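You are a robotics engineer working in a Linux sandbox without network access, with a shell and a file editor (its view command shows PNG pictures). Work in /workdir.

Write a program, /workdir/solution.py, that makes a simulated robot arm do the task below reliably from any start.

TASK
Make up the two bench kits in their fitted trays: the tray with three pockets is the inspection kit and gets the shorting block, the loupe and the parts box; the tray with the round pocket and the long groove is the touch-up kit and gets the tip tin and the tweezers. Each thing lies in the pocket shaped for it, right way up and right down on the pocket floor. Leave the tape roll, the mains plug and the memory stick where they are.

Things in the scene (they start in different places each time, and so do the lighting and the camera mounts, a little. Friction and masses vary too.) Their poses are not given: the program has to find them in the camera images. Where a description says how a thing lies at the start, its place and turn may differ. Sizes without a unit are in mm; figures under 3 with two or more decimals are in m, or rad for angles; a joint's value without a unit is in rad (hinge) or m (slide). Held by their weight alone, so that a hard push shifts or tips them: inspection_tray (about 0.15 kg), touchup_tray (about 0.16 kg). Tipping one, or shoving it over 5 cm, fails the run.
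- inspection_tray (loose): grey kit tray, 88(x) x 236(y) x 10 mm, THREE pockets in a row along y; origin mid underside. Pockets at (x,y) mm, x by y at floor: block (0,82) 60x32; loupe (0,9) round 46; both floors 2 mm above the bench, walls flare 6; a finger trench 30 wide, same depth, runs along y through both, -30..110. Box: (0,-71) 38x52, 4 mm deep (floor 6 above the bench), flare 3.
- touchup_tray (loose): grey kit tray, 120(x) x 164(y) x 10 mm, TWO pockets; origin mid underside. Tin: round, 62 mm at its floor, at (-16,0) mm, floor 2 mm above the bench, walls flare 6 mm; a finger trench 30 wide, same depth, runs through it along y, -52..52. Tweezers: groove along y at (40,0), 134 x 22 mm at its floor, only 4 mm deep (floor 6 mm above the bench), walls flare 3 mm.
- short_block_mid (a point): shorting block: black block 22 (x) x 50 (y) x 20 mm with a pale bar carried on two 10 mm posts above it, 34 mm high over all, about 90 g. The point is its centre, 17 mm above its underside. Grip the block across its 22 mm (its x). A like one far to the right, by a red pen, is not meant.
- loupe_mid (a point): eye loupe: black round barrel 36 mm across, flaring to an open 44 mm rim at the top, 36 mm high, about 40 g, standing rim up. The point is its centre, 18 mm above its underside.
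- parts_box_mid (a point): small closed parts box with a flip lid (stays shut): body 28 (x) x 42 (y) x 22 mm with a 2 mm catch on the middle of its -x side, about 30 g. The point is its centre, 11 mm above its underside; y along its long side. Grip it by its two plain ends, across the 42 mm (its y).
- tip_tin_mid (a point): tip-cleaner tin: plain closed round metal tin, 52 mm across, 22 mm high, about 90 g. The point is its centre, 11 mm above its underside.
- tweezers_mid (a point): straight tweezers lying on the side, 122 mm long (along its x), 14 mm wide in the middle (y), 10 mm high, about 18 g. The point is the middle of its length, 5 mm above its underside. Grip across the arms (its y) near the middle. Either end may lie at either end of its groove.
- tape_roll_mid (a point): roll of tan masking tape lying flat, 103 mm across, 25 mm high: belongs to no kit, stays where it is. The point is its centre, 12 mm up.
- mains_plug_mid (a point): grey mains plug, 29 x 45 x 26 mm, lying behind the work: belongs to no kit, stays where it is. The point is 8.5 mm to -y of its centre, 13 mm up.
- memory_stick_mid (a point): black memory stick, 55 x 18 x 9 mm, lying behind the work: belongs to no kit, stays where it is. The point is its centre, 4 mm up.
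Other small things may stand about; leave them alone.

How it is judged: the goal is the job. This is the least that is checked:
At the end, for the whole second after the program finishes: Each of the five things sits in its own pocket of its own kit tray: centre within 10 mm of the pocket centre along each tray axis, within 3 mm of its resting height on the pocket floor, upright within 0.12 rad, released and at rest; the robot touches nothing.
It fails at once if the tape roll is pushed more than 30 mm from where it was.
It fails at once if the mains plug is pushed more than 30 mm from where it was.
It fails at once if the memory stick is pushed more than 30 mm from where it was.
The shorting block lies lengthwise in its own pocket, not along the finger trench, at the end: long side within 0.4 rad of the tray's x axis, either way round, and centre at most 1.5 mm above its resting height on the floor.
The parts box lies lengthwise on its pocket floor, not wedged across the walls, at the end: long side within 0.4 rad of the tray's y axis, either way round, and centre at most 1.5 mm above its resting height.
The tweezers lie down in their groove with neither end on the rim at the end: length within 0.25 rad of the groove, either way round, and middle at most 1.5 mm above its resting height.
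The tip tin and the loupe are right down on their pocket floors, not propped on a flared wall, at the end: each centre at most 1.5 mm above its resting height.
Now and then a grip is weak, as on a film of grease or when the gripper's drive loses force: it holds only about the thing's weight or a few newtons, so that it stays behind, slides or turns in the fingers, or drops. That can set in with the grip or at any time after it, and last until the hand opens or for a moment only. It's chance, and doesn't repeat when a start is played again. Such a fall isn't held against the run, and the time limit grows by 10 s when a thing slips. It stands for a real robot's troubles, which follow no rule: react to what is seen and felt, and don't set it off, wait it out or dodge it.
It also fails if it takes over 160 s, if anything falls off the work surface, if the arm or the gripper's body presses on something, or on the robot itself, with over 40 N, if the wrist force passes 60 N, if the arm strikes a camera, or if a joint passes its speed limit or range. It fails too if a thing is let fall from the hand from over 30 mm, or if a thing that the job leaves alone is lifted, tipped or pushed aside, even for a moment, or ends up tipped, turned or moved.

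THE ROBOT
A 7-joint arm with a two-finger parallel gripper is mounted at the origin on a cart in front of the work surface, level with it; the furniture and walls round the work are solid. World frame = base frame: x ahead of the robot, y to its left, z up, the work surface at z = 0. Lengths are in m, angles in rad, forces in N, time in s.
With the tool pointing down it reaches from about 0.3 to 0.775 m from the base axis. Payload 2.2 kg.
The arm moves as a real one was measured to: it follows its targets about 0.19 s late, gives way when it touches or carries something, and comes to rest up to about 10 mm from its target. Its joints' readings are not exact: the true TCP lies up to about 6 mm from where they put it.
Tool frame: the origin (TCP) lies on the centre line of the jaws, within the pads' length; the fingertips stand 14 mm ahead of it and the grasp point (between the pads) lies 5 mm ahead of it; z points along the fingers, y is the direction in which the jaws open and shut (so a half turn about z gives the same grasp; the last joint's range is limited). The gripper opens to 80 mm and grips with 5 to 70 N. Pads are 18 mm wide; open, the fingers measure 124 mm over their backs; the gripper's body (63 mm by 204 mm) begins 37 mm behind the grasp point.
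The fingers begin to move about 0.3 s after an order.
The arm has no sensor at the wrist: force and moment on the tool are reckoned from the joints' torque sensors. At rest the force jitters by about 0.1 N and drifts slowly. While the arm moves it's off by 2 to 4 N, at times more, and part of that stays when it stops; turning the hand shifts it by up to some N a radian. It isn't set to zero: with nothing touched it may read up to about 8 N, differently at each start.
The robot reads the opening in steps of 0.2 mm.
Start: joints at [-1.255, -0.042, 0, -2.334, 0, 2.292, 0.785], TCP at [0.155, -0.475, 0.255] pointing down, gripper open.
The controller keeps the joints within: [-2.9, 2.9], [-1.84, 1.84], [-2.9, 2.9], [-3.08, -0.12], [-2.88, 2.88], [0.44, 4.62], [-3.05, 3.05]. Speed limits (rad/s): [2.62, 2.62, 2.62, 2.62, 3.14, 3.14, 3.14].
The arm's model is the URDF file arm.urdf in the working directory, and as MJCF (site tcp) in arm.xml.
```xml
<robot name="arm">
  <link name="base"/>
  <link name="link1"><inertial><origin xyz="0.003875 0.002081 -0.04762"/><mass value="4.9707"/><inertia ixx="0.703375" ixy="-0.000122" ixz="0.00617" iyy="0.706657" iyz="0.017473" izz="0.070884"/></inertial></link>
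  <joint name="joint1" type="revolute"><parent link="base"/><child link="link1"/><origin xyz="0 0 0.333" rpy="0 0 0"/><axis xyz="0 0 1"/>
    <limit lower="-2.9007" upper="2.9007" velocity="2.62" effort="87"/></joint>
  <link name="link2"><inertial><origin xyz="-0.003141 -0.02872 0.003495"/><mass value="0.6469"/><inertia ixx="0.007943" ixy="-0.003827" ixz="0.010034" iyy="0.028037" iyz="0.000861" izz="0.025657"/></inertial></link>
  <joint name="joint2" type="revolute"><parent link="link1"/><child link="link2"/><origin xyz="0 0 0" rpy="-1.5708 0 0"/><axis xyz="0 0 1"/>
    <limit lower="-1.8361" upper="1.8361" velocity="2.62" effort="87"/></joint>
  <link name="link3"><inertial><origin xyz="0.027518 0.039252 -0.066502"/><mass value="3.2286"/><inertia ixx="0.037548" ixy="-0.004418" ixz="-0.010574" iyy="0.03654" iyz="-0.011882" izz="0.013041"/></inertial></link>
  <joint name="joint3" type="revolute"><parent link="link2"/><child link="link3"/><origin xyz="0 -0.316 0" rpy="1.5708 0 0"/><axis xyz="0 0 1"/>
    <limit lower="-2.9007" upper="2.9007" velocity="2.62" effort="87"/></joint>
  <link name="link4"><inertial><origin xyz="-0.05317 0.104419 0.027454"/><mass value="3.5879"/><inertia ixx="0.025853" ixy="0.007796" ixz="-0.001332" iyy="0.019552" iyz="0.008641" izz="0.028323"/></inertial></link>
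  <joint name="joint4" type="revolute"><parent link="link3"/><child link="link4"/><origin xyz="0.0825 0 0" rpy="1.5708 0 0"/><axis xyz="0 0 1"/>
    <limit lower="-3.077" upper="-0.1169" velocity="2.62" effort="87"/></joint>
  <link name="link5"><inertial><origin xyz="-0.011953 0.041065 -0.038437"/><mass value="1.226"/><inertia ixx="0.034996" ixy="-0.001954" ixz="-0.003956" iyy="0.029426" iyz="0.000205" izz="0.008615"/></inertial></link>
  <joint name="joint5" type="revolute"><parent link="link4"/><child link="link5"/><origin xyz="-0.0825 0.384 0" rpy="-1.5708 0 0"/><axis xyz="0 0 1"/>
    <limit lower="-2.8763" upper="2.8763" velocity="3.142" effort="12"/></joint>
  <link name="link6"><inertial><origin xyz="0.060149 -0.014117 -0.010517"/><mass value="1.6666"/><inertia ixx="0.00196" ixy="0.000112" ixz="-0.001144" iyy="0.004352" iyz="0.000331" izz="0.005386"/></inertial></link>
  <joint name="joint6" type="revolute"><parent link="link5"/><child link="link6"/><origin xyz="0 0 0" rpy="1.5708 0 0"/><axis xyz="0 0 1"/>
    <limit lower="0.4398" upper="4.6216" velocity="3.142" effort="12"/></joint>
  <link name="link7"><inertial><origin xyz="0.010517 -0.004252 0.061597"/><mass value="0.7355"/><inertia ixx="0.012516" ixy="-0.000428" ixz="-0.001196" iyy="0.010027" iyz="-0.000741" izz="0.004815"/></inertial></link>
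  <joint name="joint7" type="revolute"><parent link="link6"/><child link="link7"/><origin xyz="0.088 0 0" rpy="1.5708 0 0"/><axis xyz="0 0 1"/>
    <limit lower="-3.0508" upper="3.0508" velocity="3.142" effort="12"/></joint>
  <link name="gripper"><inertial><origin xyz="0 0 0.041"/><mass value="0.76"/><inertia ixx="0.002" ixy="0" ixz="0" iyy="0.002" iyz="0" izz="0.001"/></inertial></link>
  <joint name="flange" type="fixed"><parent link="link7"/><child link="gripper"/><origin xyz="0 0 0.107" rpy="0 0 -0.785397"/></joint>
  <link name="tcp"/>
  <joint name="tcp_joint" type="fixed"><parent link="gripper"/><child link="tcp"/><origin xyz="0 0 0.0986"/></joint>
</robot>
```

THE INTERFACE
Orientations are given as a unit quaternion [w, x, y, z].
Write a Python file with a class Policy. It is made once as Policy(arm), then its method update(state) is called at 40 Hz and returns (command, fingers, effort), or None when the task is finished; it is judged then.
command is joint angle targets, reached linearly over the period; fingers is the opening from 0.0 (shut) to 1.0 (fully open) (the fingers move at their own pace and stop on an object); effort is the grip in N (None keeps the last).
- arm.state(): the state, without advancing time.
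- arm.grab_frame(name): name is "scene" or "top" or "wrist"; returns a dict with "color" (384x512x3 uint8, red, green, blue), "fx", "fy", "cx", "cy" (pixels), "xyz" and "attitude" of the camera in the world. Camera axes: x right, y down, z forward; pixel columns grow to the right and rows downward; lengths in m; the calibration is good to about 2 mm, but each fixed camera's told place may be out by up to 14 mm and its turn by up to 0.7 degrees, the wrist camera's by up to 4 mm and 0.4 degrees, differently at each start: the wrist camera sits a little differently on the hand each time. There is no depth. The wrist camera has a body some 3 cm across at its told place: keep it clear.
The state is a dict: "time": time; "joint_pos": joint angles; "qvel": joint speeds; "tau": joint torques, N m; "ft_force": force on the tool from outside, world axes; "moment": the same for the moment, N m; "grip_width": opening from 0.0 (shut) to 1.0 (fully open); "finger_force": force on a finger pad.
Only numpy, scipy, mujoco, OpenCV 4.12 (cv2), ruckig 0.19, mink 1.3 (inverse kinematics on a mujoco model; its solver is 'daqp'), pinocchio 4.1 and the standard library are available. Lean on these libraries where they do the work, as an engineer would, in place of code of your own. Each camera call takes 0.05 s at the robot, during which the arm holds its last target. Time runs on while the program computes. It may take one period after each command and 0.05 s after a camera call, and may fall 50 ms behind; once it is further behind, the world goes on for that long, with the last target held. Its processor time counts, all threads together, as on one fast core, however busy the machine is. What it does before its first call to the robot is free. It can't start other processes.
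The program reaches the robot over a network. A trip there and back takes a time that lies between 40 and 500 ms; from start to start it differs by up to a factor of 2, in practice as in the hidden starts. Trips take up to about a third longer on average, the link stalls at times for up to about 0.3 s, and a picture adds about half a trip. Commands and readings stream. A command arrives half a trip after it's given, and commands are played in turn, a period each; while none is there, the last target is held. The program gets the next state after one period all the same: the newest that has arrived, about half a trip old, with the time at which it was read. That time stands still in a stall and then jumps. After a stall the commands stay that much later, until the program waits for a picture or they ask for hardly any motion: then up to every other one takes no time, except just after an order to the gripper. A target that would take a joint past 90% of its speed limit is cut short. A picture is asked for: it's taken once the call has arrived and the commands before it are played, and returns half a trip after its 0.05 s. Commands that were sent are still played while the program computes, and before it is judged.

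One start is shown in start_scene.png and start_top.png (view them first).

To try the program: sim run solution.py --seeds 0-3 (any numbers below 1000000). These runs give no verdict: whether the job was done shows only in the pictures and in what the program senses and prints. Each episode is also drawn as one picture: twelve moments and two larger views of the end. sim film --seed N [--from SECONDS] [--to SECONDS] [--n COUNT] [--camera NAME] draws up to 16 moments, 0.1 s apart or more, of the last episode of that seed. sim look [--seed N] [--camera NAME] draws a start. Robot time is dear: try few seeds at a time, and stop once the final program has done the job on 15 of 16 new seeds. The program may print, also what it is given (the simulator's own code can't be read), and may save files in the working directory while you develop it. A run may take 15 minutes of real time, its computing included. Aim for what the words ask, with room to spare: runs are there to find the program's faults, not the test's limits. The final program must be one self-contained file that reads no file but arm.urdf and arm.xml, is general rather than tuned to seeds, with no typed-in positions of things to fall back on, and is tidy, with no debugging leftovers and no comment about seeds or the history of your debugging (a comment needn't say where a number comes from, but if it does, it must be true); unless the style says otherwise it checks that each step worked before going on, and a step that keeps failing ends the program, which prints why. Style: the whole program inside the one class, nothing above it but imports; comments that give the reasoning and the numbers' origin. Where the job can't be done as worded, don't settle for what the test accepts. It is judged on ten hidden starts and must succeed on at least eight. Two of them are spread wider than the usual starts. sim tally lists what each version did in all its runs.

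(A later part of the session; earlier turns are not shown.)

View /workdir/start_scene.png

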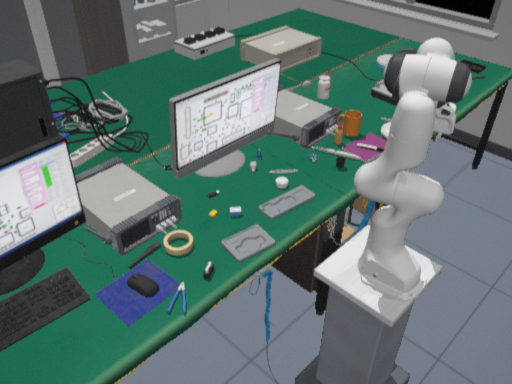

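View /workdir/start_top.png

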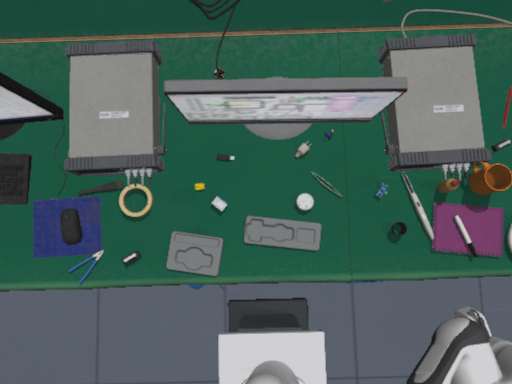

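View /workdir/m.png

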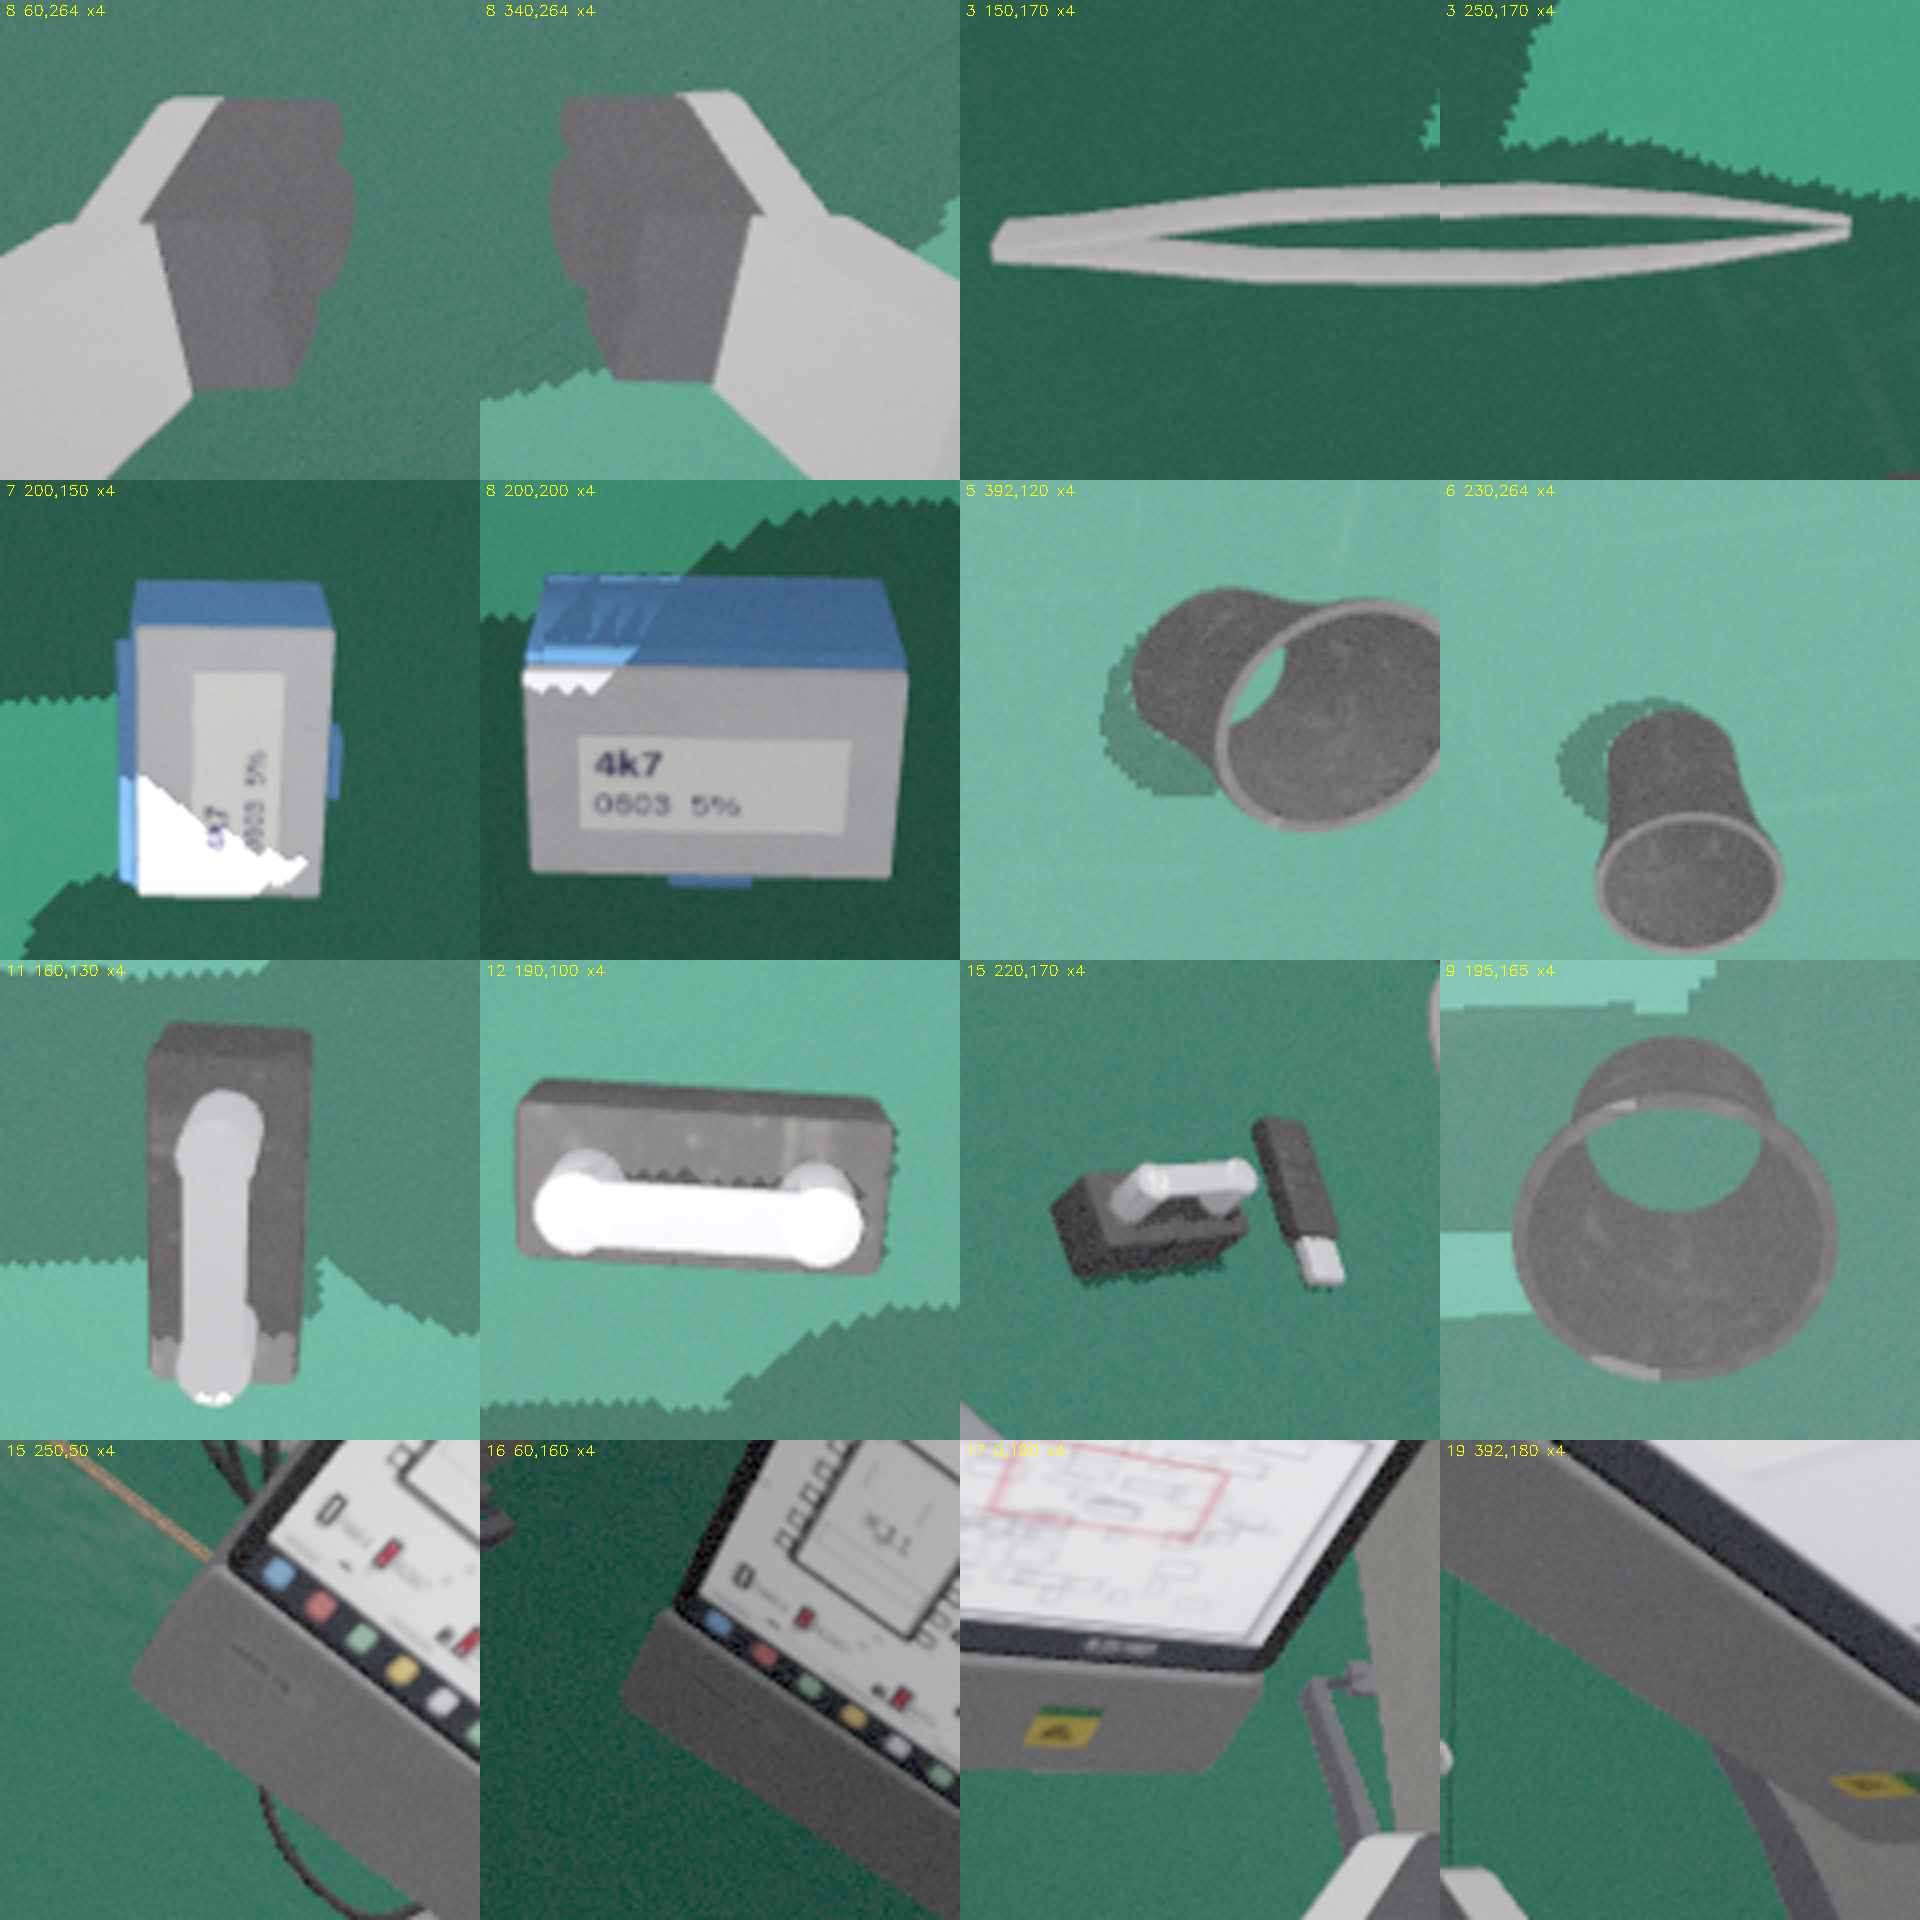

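```bash
cd /workdir; cat > vis.py <<'E'
import numpy as np,cv2
from scipy.spatial.transform import Rotation
from scipy.optimize import least_squares
class V:
    @staticmethod
    def frame(p):
        T=np.eye(4);T[:3,3]=p[:3];c,s=np.cos(p[3]),np.sin(p[3])
        T[:3,:3]=cv2.Rodrigues(np.array([p[4],p[5],0.]))[0]@[[c,-s,0],[s,c,0],[0,0,1]];return T
    @staticmethod
    def apply(T,P): return P@T[:3,:3].T+T[:3,3]
    @staticmethod
    def ring(a,b,z,r=0,x=0,y=0):
        t=np.linspace(0,np.pi/2,1 if r==0 else 4 if r<12 else 9)
        return np.array([(x+sx*(a/2-r)+r*np.cos(u+k*np.pi/2),y+sy*(b/2-r)+r*np.sin(u+k*np.pi/2),z) for k,(sx,sy) in enumerate([(1,1),(-1,1),(-1,-1),(1,-1)]) for u in t])/1000
    def models(s):
        r=s.ring;v=lambda *a:np.vstack(a)
        return dict(
         inspection=([v(r(88,236,0,8),r(88,236,9.5,8))],[]),touchup=([v(r(120,164,0,8),r(120,164,9.5,8))],[]),
         block=([v(r(50,22,0),r(50,22,20)),v(r(40,10,20,5),r(40,10,34,5))],[r(40,9,34,4.5)]),
         loupe=([v(r(36,36,0,18),r(36,36,20,18)),v(r(36,36,20,18),r(44,44,36,22))],[]),
         box=([v(r(28,42,0),r(28,42,22))],[r(28,42,22)]),
         tin=([v(r(52,52,0,26),r(52,52,22,26))],[]),
         tweezers=([v(r(40,14,0),r(40,14,10),r(0,3,0,x=-61),r(0,3,10,x=-61),r(0,3,3.5,x=61),r(0,3,6.5,x=61))],[]))
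    def prepare(s,f,T):
        rgb=f['color'].astype('f4');L=np.log(rgb+12)
        F=np.dstack([L[...,1]-L[...,0],L[...,2]-L[...,1],L.mean(2)/2])
        return dict(f,T=T,rgb=rgb,F=F,free=np.ones(rgb.shape[:2],'u1'))
    def project(s,view,P):
        p=(P-view['T'][:3,3])@view['T'][:3,:3]
        return p[...,:2]/np.maximum(p[...,2:],.01)*[view['fx'],view['fy']]+[view['cx'],view['cy']]
    @staticmethod
    def sample(img,uv):
        uv=uv.astype('f4');return cv2.remap(img,uv[...,0],uv[...,1],cv2.INTER_LINEAR)
    def contour(s,view,model,T,step=4):
        parts,marks=model;px=[s.project(view,s.apply(T,p)).astype('f4') for p in parts]
        hulls=[cv2.convexHull(u,returnPoints=False).ravel() for u in px]
        lines=[(p[np.r_[h,h[0]]],i) for i,(p,h) in enumerate(zip(parts,hulls))]+[(m,None) for m in marks]
        P,D=[],[]
        for line,i in lines:
            run=np.r_[0,np.cumsum(np.linalg.norm(np.diff(s.project(view,s.apply(T,line)),axis=0),axis=1))]
            at=np.arange(step/2,run[-1],max(step,run[-1]/160))
            p,q=(np.array([np.interp(a,run,c) for c in line.T]).T for a in (at,at+.1))
            keep=np.ones(len(p),bool)
            for j,(u,h) in enumerate(zip(px,hulls)):
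                if i is not None and j!=i: keep&=[cv2.pointPolygonTest(u[h],tuple(w),True)<.5 for w in s.project(view,s.apply(T,p))]
            P.append(p[keep]);D.append(q[keep])
        return np.vstack(P),np.vstack(D)
    def normals(s,view,T,P,Q):
        uv=s.project(view,s.apply(T,P));d=s.project(view,s.apply(T,Q))-uv
        return uv,d[:,::-1]*[1,-1]/(np.linalg.norm(d,axis=1)[:,None]+1e-12)
    def search(s,view,model,pose,reach,turn):
        B=cv2.GaussianBlur(view['F'],(0,0),2);gx,gy=(cv2.Sobel(B,-1,*d,scale=1/8) for d in((1,0),(0,1)))
        J=np.dstack([(gx*gx).sum(2),2*(gx*gy).sum(2),(gy*gy).sum(2)])*view['free'][...,None]
        g=np.arange(-reach,reach+1e-6,.002);shift=np.array([(x,y,0) for x in g for y in g]);best=(-1,pose)
        size=np.linalg.norm(model[0][0][:,:2],axis=1).max();n=int(np.ceil(turn*size/.003))
        for a in np.linspace(-turn,turn,2*n+1):
            p=pose+[0,0,0,a,0,0];T=s.frame(p);P,Q=s.contour(view,model,T,6);_,N=s.normals(view,T,P,Q)
            j=s.sample(J,s.project(view,s.apply(T,P)+shift[:,None]))
            r=np.sqrt(np.maximum(np.einsum('kpc,pc->kp',j,np.c_[N[:,0]**2,N[:,0]*N[:,1],N[:,1]**2].astype('f4')),0))
            score=(r/(r+.06)).mean(1);k=score.argmax()
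            if score[k]>best[0]:best=(score[k],p+np.r_[shift[k],0,0,0])
        return best[1]
    def fit(s,view,model,pose,sigma,spans=(7,5,3,3)):
        sigma=np.array(sigma,float);on=sigma>0;x=np.zeros(on.sum());B=cv2.GaussianBlur(view['F'],(0,0),.8)
        def at(x):p=np.array(pose,float);p[on]+=x*sigma[on];return p
        for span in spans:
            T=s.frame(at(x));P,Q=s.contour(view,model,T);uv,N=s.normals(view,T,P,Q)
            seen=s.sample(view['free'],uv[None])[0]>0
            if seen.sum()<12:return at(x),0.
            P,uv,N=P[seen],uv[seen],N[seen]
            t=np.arange(-span-2,span+2.1,.5);line=uv[:,None]+t[:,None]*N[:,None]
            r,lin=(np.linalg.norm(np.gradient(s.sample(im,line),.5,axis=1),axis=2) for im in (B,view['rgb']))
            k=(r/(r+.1)*np.exp(-.5*(t/span/1.2)**2))[:,3:-3].argmax(1)+3;i=np.arange(len(k));ok=r[i,k]>.03
            if ok.sum()<8:return at(x),0.
            w=k[:,None]+np.arange(-3,4);g=lin[i[:,None],w]**2+1e-9;goal=uv+N*((t[w]*g).sum(1)/g.sum(1))[:,None]
            def miss(x):return ((s.project(view,s.apply(s.frame(at(x)),P))-goal)*N).sum(1)
            def cost(x):e=miss(x)[ok];return np.r_[e/np.sqrt(1+(e/(span/4))**2),2*x]
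            x=least_squares(cost,x,method='lm',max_nfev=60,x_scale=1.).x
        return at(x),float(np.mean(ok&(abs(miss(x))<1.5)))
    def draw(s,view,model,pose,im,col=(0,0,255),k=1):
        T=s.frame(pose);P,Q=s.contour(view,model,T)
        for u in s.project(view,s.apply(T,P)):cv2.circle(im,tuple(int(round(x)) for x in (u+.5)*k-.5),max(k//2,0),col,-1)
E
cat > t6.py <<'E'
from vis import *
import pickle,mujoco,time
np.set_printoptions(precision=1,suppress=True,linewidth=200)
s=V();M=s.models();log,fr=pickle.load(open('data/p2.pkl','rb'));R=np.load('looks/R.npy')[0]
names=['inspection','touchup','block','loupe','box','tin','tweezers']
def cam(f):T=np.eye(4);T[:3,:3]=Rotation.from_quat(f['attitude'],scalar_first=True).as_matrix();T[:3,3]=f['xyz'];return T
m=mujoco.MjModel.from_xml_path('arm.xml');d=mujoco.MjData(m)
def hand(f):
    d.qpos[:]=f['st']['joint_pos'];mujoco.mj_kinematics(m,d);T=np.eye(4);R=d.site_xmat[0].reshape(3,3);T[:3,:3]=R*[1,-1,-1];T[:3,3]=d.site_xpos[0]+.014*R[:,2];return T
obs=[];ims=[]
for i,k in [(1,6),(2,6),(3,6),(4,1),(5,1),(6,1),(7,4),(8,4),(9,3),(10,3),(11,2),(12,2),(13,0),(14,5),(15,0),(15,2)]:
    f=fr[i];v=s.prepare(f,cam(f));t=time.process_time();v['free'][285:,:150]=0;v['free'][285:,355:]=0
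    p=np.r_[R[k,2:4],0,R[k,4]+(np.pi/2 if k==2 else 0),0,0];rnd=k in(3,5)
    p=s.search(v,M[names[k]],p,.03,0 if rnd else .2)
    p,q=max((s.fit(v,M[names[k]],p+[0,0,0,a,0,0],[.01,.01,.005,0 if rnd else .2,0,0]) for a in ([0,np.pi] if k==6 else [0])),key=lambda r:r[1])
    print(i,names[k],p[:4]*1e3,round(q,2),round(time.process_time()-t,2))
    im=f['color'][...,::-1].copy();s.draw(v,M[names[k]],p,im);ims.append(im);obs.append((i,k,p))
cv2.imwrite('m.png',np.vstack([np.hstack(ims[4*r:4*r+4]) for r in range(4)]))
mount=np.linalg.inv(hand(fr[1]))@cam(fr[1])
def corr(x):T=np.eye(4);T[:3,:3]=Rotation.from_rotvec(x[3:6]).as_matrix()@mount[:3,:3];T[:3,3]=mount[:3,3]+x[:3];return T
def res(x):
    o=[];W={}
    for i,k,p in obs[:14]:W.setdefault(k,[]).append(s.apply(hand(fr[i])@corr(x)@np.linalg.inv(cam(fr[i])),p[:3]))
    for k,w in W.items():o+=list(((w-np.mean(w,0))*[1,1,.3]).ravel()/.0004)
    return np.r_[o,x[:3]/.002,x[3:]/.004]
r=least_squares(res,np.zeros(6));print(r.x*1e3,r.fun*.4);C=corr(r.x);print(mount[:3,3]*1e3)
def ray(f,T,u,v):return T[:3,3],T[:3,:3]@[(u-f['cx'])/f['fx'],(v-f['cy'])/f['fy'],1]
def z(u0,v0,X,Y):return u0+(X%480+.5)/4-.5,v0+(Y%480+.5)/4-.5
for n,L,Rr,xx in [('tip inner',(333,100),(568,96),9),('tip pad outer',(224,97),(677,93),9),('tip outer',(170,97),(735,91),9),('slope low',(76,221),(828,215),9),('pad top front',(141,220),(765,214),9),('pad rear outer',(193,392),(713,384),-9),('pad rear inner',(296,385),(615,379),-9),('bump',(354,210),(552,205),0),('finger',(0,257),(959,280),10)]:
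    for T in (C,):
      print(n,*[(lambda o,d:(o+d*(xx/1e3-o[0])/d[0])*1e3)(*ray(fr[8],T,*z(u0,264,*X))) for u0,X in((60,L),(340,Rr))])
def tri(*a):
    rs=[ray(fr[i],hand(fr[i])@C,*z(*u)) for i,u in a];A=sum(np.eye(3)-np.outer(d,d)/(d@d) for o,d in rs);b=sum((np.eye(3)-np.outer(d,d)/(d@d))@o for o,d in rs);return np.linalg.solve(A,b)*1e3
print('screen BL',tri((15,(250,50,228,1560)),(16,(60,160,676,1608))),'chin',tri((15,(250,50,133,1683)),(16,(60,160,623,1695))))
for i,u in[(17,(0,190,1265,1672)),(17,(0,190,960,1652)),(17,(0,190,1205,1772)),(19,(392,180,1520,1440)),(19,(392,180,1919,1715))]:
    o,dd=ray(fr[i],hand(fr[i])@C,*z(*u));print(i,[(o+dd*(x-o[0])/dd[0])*1e3 for x in(.77,.78,.79)])
E
python t6.py
```

View /workdir/m.png

```text
1 tweezers [ 448.6 -389.6   -1.4 2744.8] 0.96 0.18
2 tweezers [ 441.7 -386.9   -4.3 2756.9] 0.91 0.22
3 tweezers [ 451.1 -396.5   -5.  5887.2] 0.95 0.22
4 touchup [472.4 -14.9  -1.4 119.1] 0.97 0.21
5 touchup [476.2 -16.6  -3.2 119.5] 0.78 0.22
6 touchup [478.7 -14.   -0.8 119.6] 0.96 0.22
7 box [ 575.5 -164.     4.2  771.4] 0.85 0.08
8 box [ 577.3 -167.6    3.7  768.2] 1.0 0.08
9 loupe [635.6  -4.   -0.4   0. ] 0.96 0.07
10 loupe [640.3  -6.3  -1.7   0. ] 1.0 0.05
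11 block [ 664.1  172.4    0.4 2297.2] 0.86 0.11
12 block [ 665.7  166.2   -0.  2297.5] 0.88 0.11
13 inspection [ 552.7  228.4   -1.7 2978.3] 0.89 0.28
14 tin [426.1 397.8   1.8   0. ] 0.97 0.05
15 inspection [ 548.3  222.1   -3.2 2979.5] 0.86 0.31
15 block [ 664.9  166.7   -1.9 2322.6] 1.0 0.1
[ 7.1  0.9 -0.   0.7 16.1 -0.1] [ 2.4 -0.2  0.6 -3.7  2.2 -0.2  1.3 -2.1 -0.4  0.3  0.1  0.1 -0.2  0.6 -0.4 -0.1 -0.7  0.3 -0.4 -1.5  0.1  0.4  1.5 -0.1  0.3 -0.  -0.  -0.3  0.   0.  -0.1  0.1  0.1  0.1 -0.1 -0.1  0.   0.   0.
  0.   0.   0.   1.4  0.2 -0.   0.1  1.6 -0. ]
[76.  -1.9 92.7]
tip inner [ 9.  39.8  2.8] [  9.  -41.8   2. ]
tip pad outer [ 9.  50.1  2.4] [  9.  -52.1   1.5]
tip outer [ 9.  55.1  2.5] [  9.  -57.7   1.2]
slope low [ 9.  55.6 17.6] [  9.  -58.1  16.6]
pad top front [ 9.  50.4 17.5] [  9.  -53.   16.5]
pad rear outer [-9.  48.8 18.6] [ -9.  -51.5  17.6]
pad rear inner [-9.  40.2 17.9] [ -9.  -43.2  17.1]
bump [ 0.  37.6  7.1] [  0.  -40.1   6.2]
finger [10.  58.7 22.3] [ 10.  -63.8  24.1]
screen BL [775.  228.4 122.4] chin [777.3 227.9  76.4]
17 [array([ 770., -325.,  112.]), array([ 780. , -330. ,   98.5]), array([ 790. , -334.9,   85. ])]
17 [array([ 770. , -264.2,  111.9]), array([ 780. , -266.1,   98.4]), array([ 790. , -268.1,   84.9])]
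17 [array([ 770. , -326. ,   65.8]), array([ 780. , -330.9,   50.1]), array([ 790. , -335.9,   34.4])]
19 [array([ 770. , -117.3,  124.8]), array([ 780. , -127.3,  117. ]), array([ 790. , -137.2,  109.3])]
19 [array([ 770. , -238.2,  129.4]), array([ 780. , -255.7,  122. ]), array([ 790. , -273.3,  114.5])]
```

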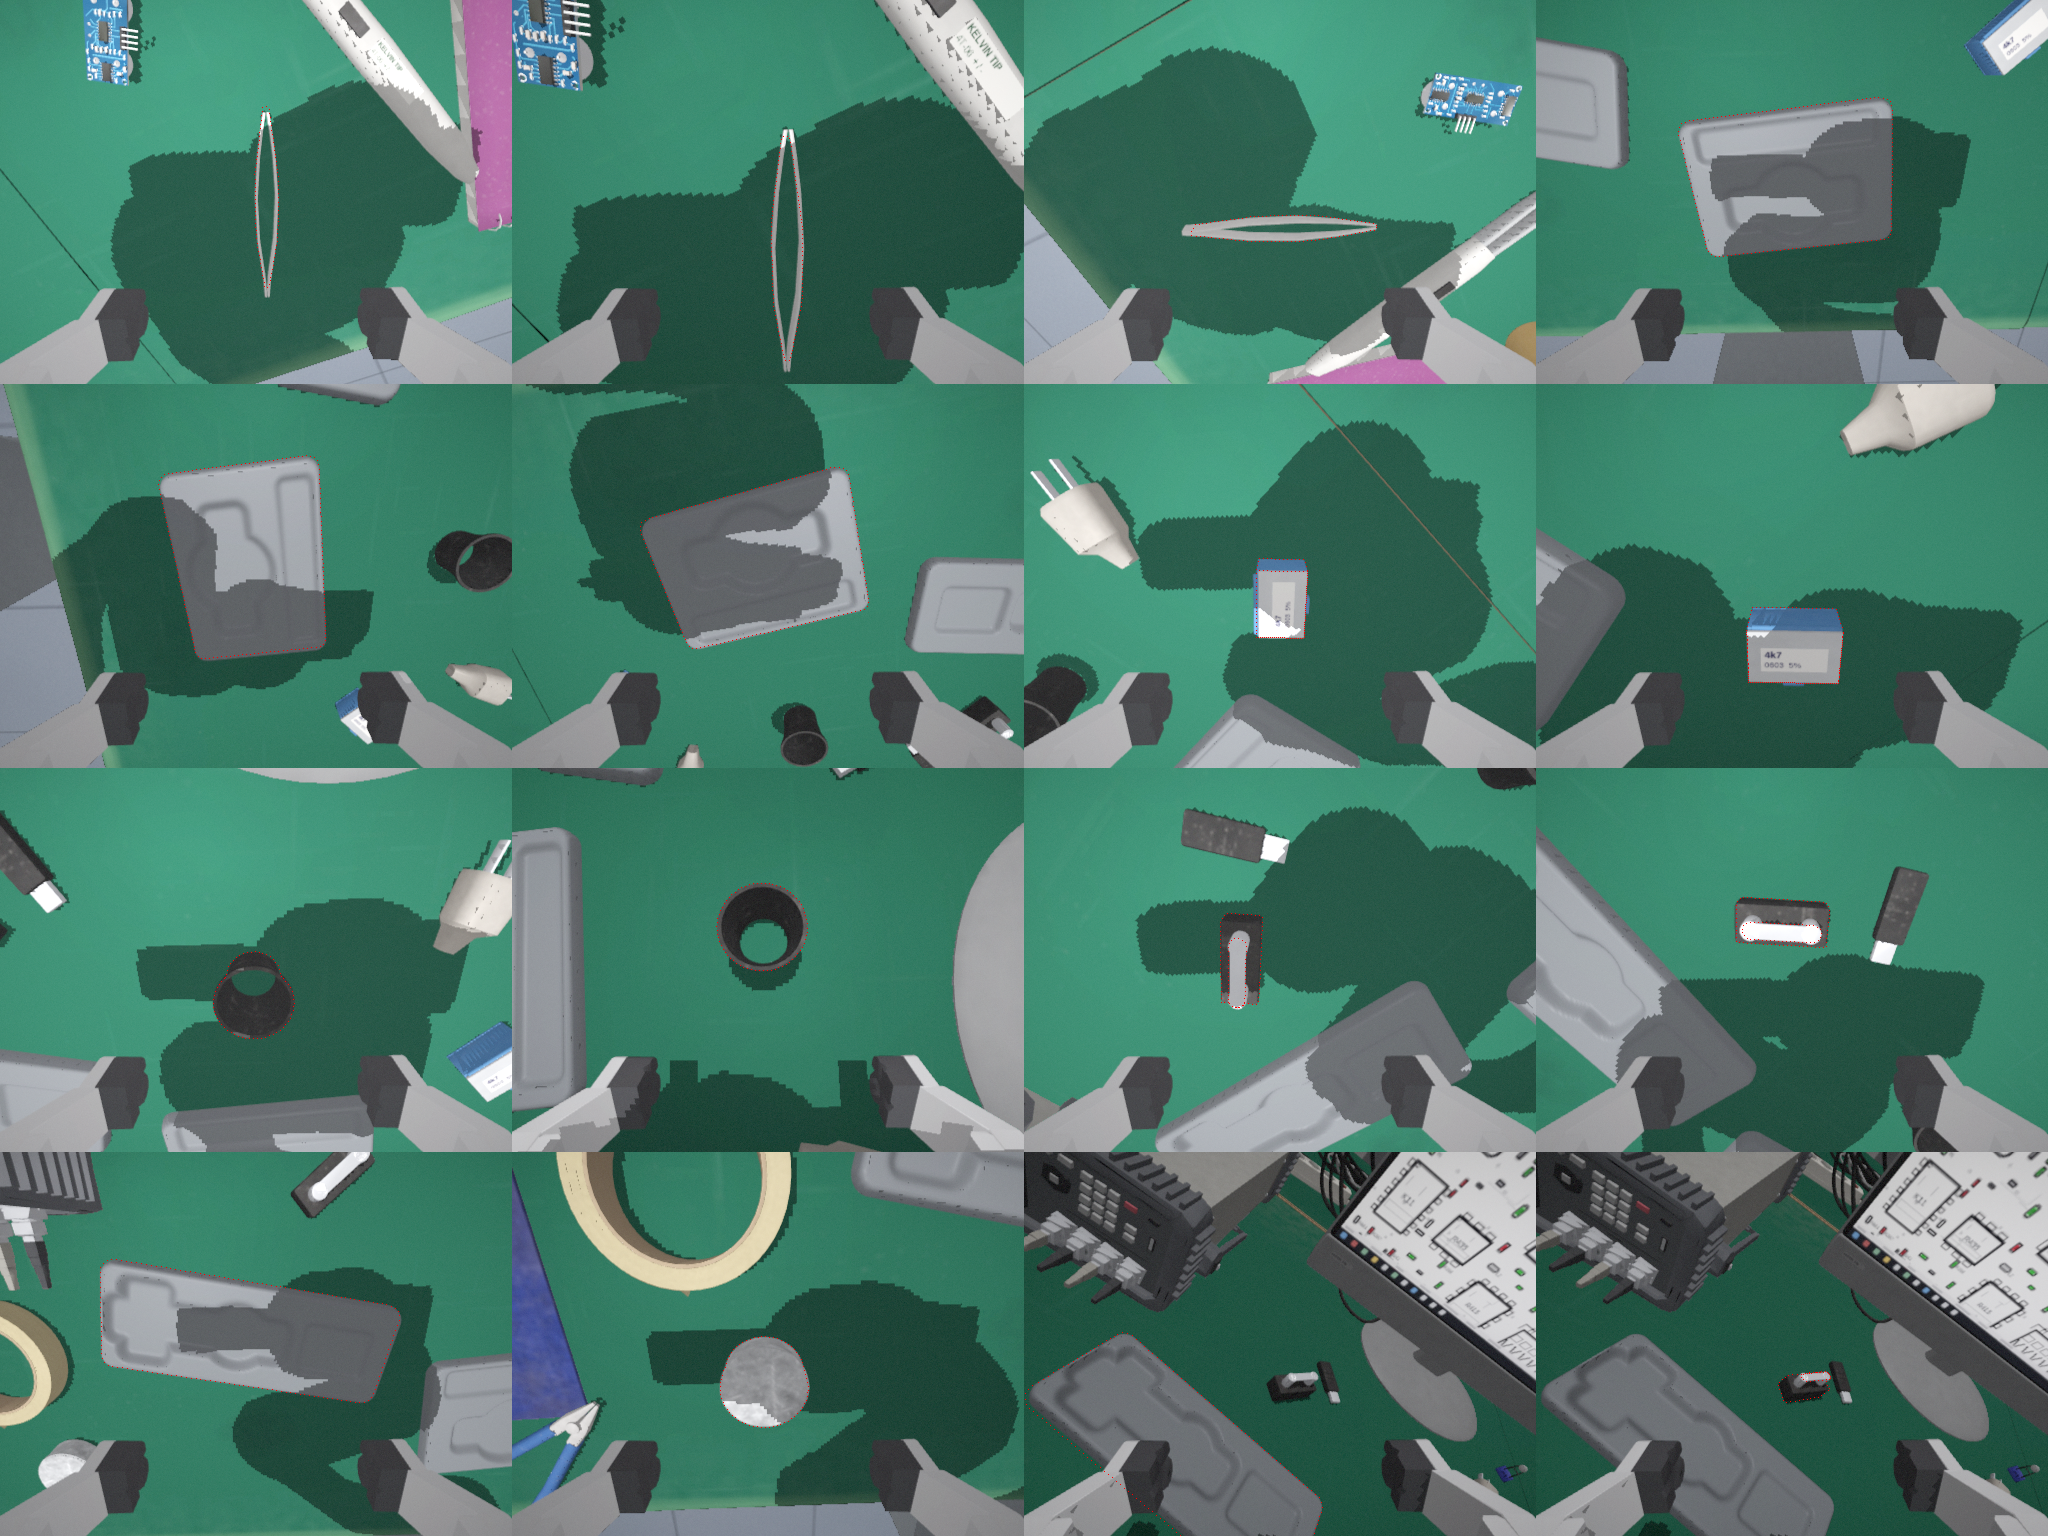

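```bash
cd /workdir; python - <<'E'
s=open('vis.py').read()
a=s.index("            run=np.r_[0,np.cumsum");b=s.index("            keep=np.ones")
s=s[:a]+"""            size=np.linalg.norm(np.diff(s.project(view,s.apply(T,line)),axis=0),axis=1)
            count=np.where(size<2,0,np.clip(size/step,2 if len(line)>16 else 5,30)).astype(int)
            at=np.concatenate([k+(np.arange(n)+.5)/max(n,1) for k,n in enumerate(count)])
            p,q=(np.array([np.interp(a,np.arange(len(line)),c) for c in line.T]).T for a in (at,at+.01))
"""+s[b:]
open('vis.py','w').write(s)
E
cat >> t6.py <<'E'
r=s.ring
for ins,zz,rad in [(0,9.5,8),(0,6,8),(0,7.5,8),(1,10,8),(2,10,8),(3,10,8),(2,10,10),(2,10,6)]:
  o=[]
  for i,k,p in obs:
    if k<2:
        a,b=[(88,236),(120,164)][k];v=s.prepare(fr[i],hand(fr[i])@C);v['free'][285:,:150]=0;v['free'][285:,355:]=0
        p,q=s.fit(v,([np.vstack([r(a,b,0,rad),r(a-2*ins,b-2*ins,zz,rad-ins)])],[]),p,[.01,.01,.005,.2,0,0]);o+=[p[:3]*1e3,round(q,2)]
  print(ins,zz,rad,*o)
E
python t6.py; python -c "
import numpy as np
R=np.load('looks/R.npy')
for s in range(80):
  for k,n,off in [(2,'block',0),(4,'box',1.571),(6,'tw',0)]:
    x,y,a=R[s,k,2:];a+=off;x-=.005
    e=x+.102*abs(np.cos(a))+.0315*abs(np.sin(a)) if k!=6 else x+.102*abs(np.sin(a))+.0315*abs(np.cos(a))
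    if e>.76:print(s,n,round(x,3),round(y,3),round(np.degrees(a if k!=6 else a+1.571)%180),round(e,3))
"
```

```text
1 tweezers [ 445.7 -388.4   -2.9 2748.8] 0.95 0.2
2 tweezers [ 442.1 -387.1   -3.9 2757.3] 0.87 0.21
3 tweezers [ 444.2 -393.8   -4.5 2756.8] 0.82 0.24
4 touchup [472.3 -14.9  -1.5 119.1] 0.95 0.2
5 touchup [476.2 -16.6  -3.1 119.5] 0.71 0.22
6 touchup [478.7 -14.   -1.1 118.8] 0.93 0.21
7 box [ 575.5 -164.     4.2  773.1] 0.87 0.07
8 box [ 577.3 -167.6    3.7  769.4] 1.0 0.07
9 loupe [635.5  -4.   -0.5   0. ] 0.97 0.07
10 loupe [640.3  -6.3  -1.7   0. ] 1.0 0.05
11 block [ 663.7  172.7    1.3 2303.1] 0.8 0.14
12 block [ 665.8  166.8    3.6 2301.3] 0.84 0.2
13 inspection [ 552.9  227.5   -0.2 2976.8] 0.95 0.25
14 tin [426.1 397.8   1.9   0. ] 0.97 0.05
15 inspection [ 548.2  222.1   -3.2 2979. ] 0.89 0.26
15 block [ 663.6  167.6   -1.  2326.3] 0.99 0.09
[4.2 0.2 0.2 3.  4.1 3.6] [ 2.5 -0.   0.3 -1.   1.1 -0.1 -1.5 -1.1 -0.2  0.  -0.3  0.1  0.   0.5 -0.3 -0.1 -0.2  0.2 -0.7 -0.7  0.1  0.7  0.7 -0.1 -0.4 -0.  -0.1  0.4  0.   0.1 -0.7  0.5 -0.3  0.7 -0.5  0.3  0.   0.   0.
  0.   0.   0.   0.8  0.   0.   0.3  0.4  0.4]
[76.  -1.9 92.7]
tip inner [ 9.  37.9  4.8] [  9.  -41.6   3.4]
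tip pad outer [ 9.  47.9  4.5] [  9.  -51.8   2.9]
tip outer [ 9.  52.8  4.5] [  9.  -57.2   2.5]
slope low [ 9.  53.1 19.4] [  9.  -57.5  17.8]
pad top front [ 9.  48.  19.3] [  9.  -52.5  17.7]
pad rear outer [-9.  46.7 19.7] [ -9.  -51.4  18.2]
pad rear inner [-9.  38.4 19. ] [ -9.  -43.2  17.7]
bump [ 0.  35.8  8.6] [  0.  -40.    7.3]
finger [10.  56.1 24.1] [ 10.  -63.   25.2]
screen BL [775.9 228.7 122.9] chin [778.8 228.2  76.8]
17 [array([ 770. , -326.2,  112.6]), array([ 780. , -331. ,   99.4]), array([ 790. , -335.9,   86.2])]
17 [array([ 770. , -265.6,  111.3]), array([ 780. , -267.5,   98.1]), array([ 790. , -269.4,   84.8])]
17 [array([ 770. , -327.3,   67. ]), array([ 780. , -332.2,   51.6]), array([ 790. , -337.1,   36.2])]
19 [array([ 770. , -116.9,  125.2]), array([ 780. , -126.6,  117.6]), array([ 790. , -136.3,  110. ])]
19 [array([ 770. , -235.2,  130.3]), array([ 780. , -252.3,  123.1]), array([ 790. , -269.3,  115.9])]
0 9.5 8 [475.5 -14.2  -0.9] 0.95 [475.5 -13.4  -2.7] 0.7 [475.4 -14.3  -0.4] 0.93 [556.2 228.3   0.4] 0.95 [547.7 223.6  -0.1] 0.9
0 6 8 [475.8 -14.2   2.6] 0.94 [475.5 -13.4   0.7] 0.7 [475.2 -14.3   3. ] 0.91 [556.7 228.2   4.1] 0.91 [547.8 223.6   3.3] 0.9
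0 7.5 8 [475.7 -14.2   1.1] 0.95 [475.9 -16.6  -0.8] 0.76 [475.3 -14.3   1.6] 0.93 [556.5 228.2   2.5] 0.93 [547.7 223.6   1.9] 0.9
1 10 8 [475.8 -14.3   1.1] 0.97 [475.7 -13.4   0.7] 0.93 [475.2 -14.    1.7] 0.97 [556.4 228.3   1.8] 0.96 [548.7 223.7   0.7] 0.85
2 10 8 [476.1 -14.4   3.6] 0.94 [475.9 -13.3   4.1] 0.94 [474.9 -13.7   4.2] 0.92 [556.7 228.3   4. ] 0.97 [547.4 224.1   3.2] 0.85
3 10 8 [476.2 -15.1   4.8] 0.74 [475.5 -13.3   5.7] 0.9 [474.8 -13.7   6.1] 0.89 [556.9 228.3   6. ] 0.89 [547.3 224.3   5.2] 0.84
2 10 10 [476.2 -14.3   3.6] 1.0 [475.9 -13.3   4. ] 1.0 [475.  -13.7   4.2] 1.0 [556.7 228.3   4. ] 1.0 [548.2 224.    2.9] 0.93
2 10 6 [476.2 -14.4   3.6] 0.8 [475.9 -13.3   4.1] 0.82 [474.9 -13.7   4.2] 0.82 [556.7 228.4   4. ] 0.79 [547.5 224.1   3.2] 0.78
0 block 0.666 0.169 45 0.76
1 block 0.687 -0.134 165 0.794
2 tw 0.69 -0.083 174 0.795
4 box 0.69 0.148 60 0.768
7 tw 0.705 0.142 150 0.809
9 block 0.669 0.142 135 0.763
12 block 0.666 -0.185 45 0.76
15 tw 0.669 -0.092 30 0.773
18 tw 0.696 0.031 0 0.798
22 block 0.681 -0.134 165 0.788
24 tw 0.657 -0.206 12 0.763
25 block 0.696 0.085 30 0.8
28 block 0.678 -0.023 165 0.785
28 tw 0.675 0.193 144 0.776
33 tw 0.693 0.094 174 0.798
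34 box 0.705 -0.14 150 0.809
35 tw 0.678 -0.146 168 0.784
36 box 0.717 0.064 150 0.821
42 block 0.684 0.214 30 0.788
44 block 0.699 0.085 135 0.793
45 box 0.675 0.16 150 0.779
47 box 0.69 -0.161 15 0.797
48 tw 0.663 0.121 0 0.765
50 tw 0.702 -0.014 156 0.808
51 tw 0.663 0.139 150 0.767
54 block 0.714 0.04 15 0.821
55 box 0.693 0.064 120 0.771
57 tw 0.657 0.07 6 0.762
67 box 0.675 -0.047 15 0.782
71 tw 0.66 0.157 12 0.766
72 box 0.702 0.13 135 0.796
77 box 0.672 0.076 15 0.779
78 box 0.657 0.133 165 0.764
```

```bash
cd /workdir; sed -i 's/r(88,236,0,8),r(88,236,9.5,8)/r(88,236,0,10),r(84,232,10,8)/; s/r(120,164,0,8),r(120,164,9.5,8)/r(120,164,0,10),r(116,160,10,8)/' vis.py
python - <<'E'
s=open('t6.py').read();s=s[:s.index("r=s.ring\nfor ins")]
s+='''
lines=[[(9,41.5,.5),(9,54,.5)],[(9,55,2),(9,55.3,14)],[(9,49.9,2),(9,50.2,14)],[(-9,42,15),(-9,48,15)],[(7,50,15),(-7,49.2,15)]]
model=([],[np.array(l)*[1,k,1]/1000 for l in lines for k in(1,-1)])
log1,fr1=pickle.load(open('data/p1_0.pkl','rb'))
for f in [fr1[2],fr1[3],fr[4],fr[8],fr[10],fr[13]]:
    v=s.prepare(f,mount);p,q=s.fit(v,model,np.zeros(6),[.003,.003,.003,.003,.003,0],(14,10,6,3,3));print(p*1e3,q)
    C2=np.linalg.inv(s.frame(p))@mount
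    print(*[s.apply(hand(fr[i])@C2@np.linalg.inv(cam(fr[i])),p_[:3])*1e3 for i,k,p_ in obs if k in(1,4)])
im=cv2.resize(f['color'][...,::-1],None,fx=4,fy=4,interpolation=2);s.draw(v,model,p,im,k=4);cv2.imwrite('m.png',im[1050:,200:1800])
'''
open('t6.py','w').write(s)
E
python t6.py | tail -n +17
```

View /workdir/m.png

```text
[ 4.4  0.1 -0.2  4.4  6.   3.5] [ 2.5  0.1  0.3 -0.9  1.1 -0.1 -1.5 -1.2 -0.2  0.3 -0.3 -0.1  0.1  0.3  0.  -0.4  0.   0.1 -0.6 -0.6  0.1  0.6  0.6 -0.1 -0.4  0.  -0.   0.4 -0.   0.  -0.6  0.6 -0.3  0.6 -0.6  0.3  0.   0.   0.
  0.   0.   0.   0.9  0.  -0.   0.4  0.6  0.3]
[76.  -1.9 92.7]
tip inner [ 9.  37.9  4.5] [  9.  -41.6   3. ]
tip pad outer [ 9.  47.9  4.2] [  9.  -51.8   2.5]
tip outer [ 9.  52.8  4.3] [  9.  -57.3   2.2]
slope low [ 9.  53.1 19.2] [  9.  -57.6  17.3]
pad top front [ 9. 48. 19.] [  9.  -52.6  17.3]
pad rear outer [-9.  46.7 19.5] [ -9.  -51.4  17.8]
pad rear inner [-9.  38.3 18.8] [ -9.  -43.2  17.4]
bump [ 0.  35.8  8.4] [  0.  -40.1   6.9]
finger [10.  56.1 23.8] [ 10.  -63.1  24.7]
screen BL [776.  228.7 122.2] chin [778.7 228.3  76.1]
17 [array([ 770. , -326.1,  112. ]), array([ 780. , -331. ,   98.8]), array([ 790. , -335.8,   85.5])]
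17 [array([ 770. , -265.5,  110.9]), array([ 780. , -267.4,   97.5]), array([ 790. , -269.3,   84.2])]
17 [array([ 770. , -327.2,   66.3]), array([ 780. , -332.1,   50.8]), array([ 790. , -337. ,   35.3])]
19 [array([ 770. , -116.8,  124.8]), array([ 780. , -126.5,  117.2]), array([ 790. , -136.2,  109.6])]
19 [array([ 770. , -235. ,  129.9]), array([ 780. , -252. ,  122.6]), array([ 790. , -269.1,  115.4])]
[-3.7 -2.1  2.7  0.4  0.4  0. ] 0.8714285714285714
[476.6 -13.    0.2] [474.5 -12.9   0.6] [474.3 -14.9   0.8] [ 579.6 -165.1    1.4] [ 578.4 -163.5    1. ]
[-3.7 -2.1  2.8  0.4  0.4  0. ] 0.8714285714285714
[476.6 -13.    0.1] [474.5 -12.9   0.5] [474.3 -14.9   0.7] [ 579.6 -165.1    1.4] [ 578.4 -163.5    0.9]
[-3.6 -2.1  2.7  0.3  0.3  0. ] 0.8714285714285714
[476.5 -12.9   0.2] [474.5 -12.9   0.6] [474.4 -15.    0.8] [ 579.6 -165.     1.4] [ 578.4 -163.5    1. ]
[-3.6 -2.1  2.8  0.6  0.5  0. ] 0.8857142857142857
[476.5 -13.    0.1] [474.5 -13.    0.5] [474.4 -15.    0.7] [ 579.5 -165.     1.3] [ 578.4 -163.5    0.9]
[-3.6 -2.1  2.9  0.5  0.3  0. ] 0.8857142857142857
[476.5 -13.    0.1] [474.5 -13.    0.5] [474.4 -15.    0.6] [ 579.5 -165.     1.3] [ 578.3 -163.6    0.9]
[-3.6 -2.1  2.9  0.5  0.3  0. ] 0.8142857142857143
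[476.5 -13.    0.1] [474.5 -13.    0.5] [474.4 -15.    0.6] [ 579.6 -165.     1.3] [ 578.4 -163.5    0.9]
```

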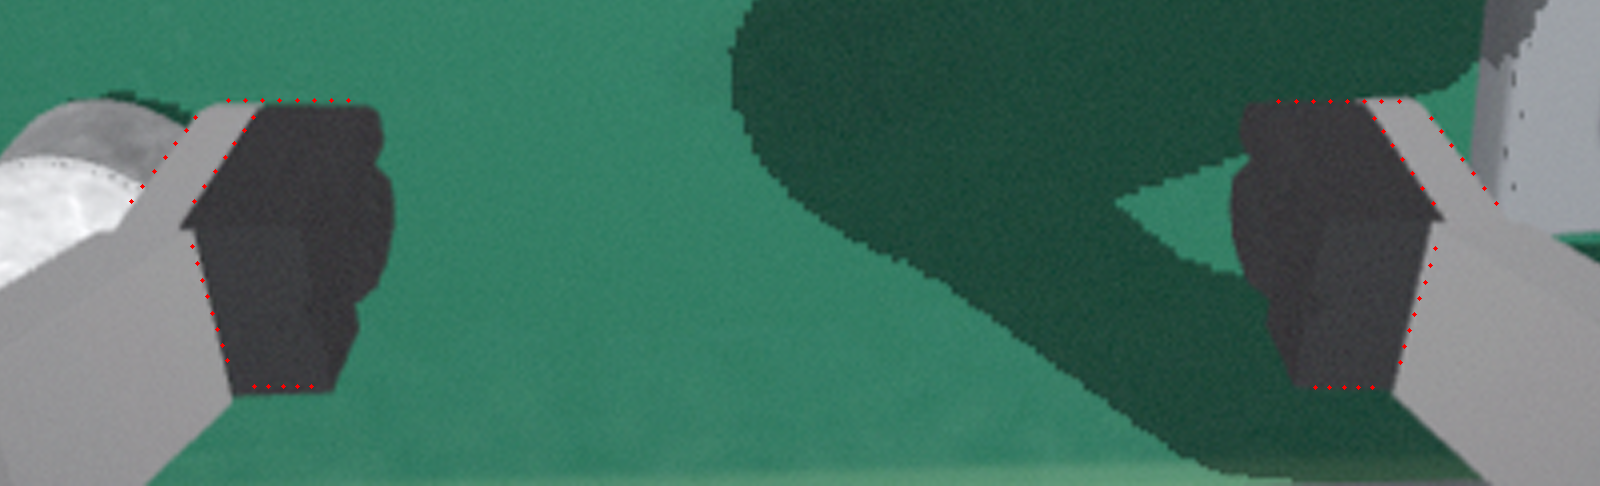

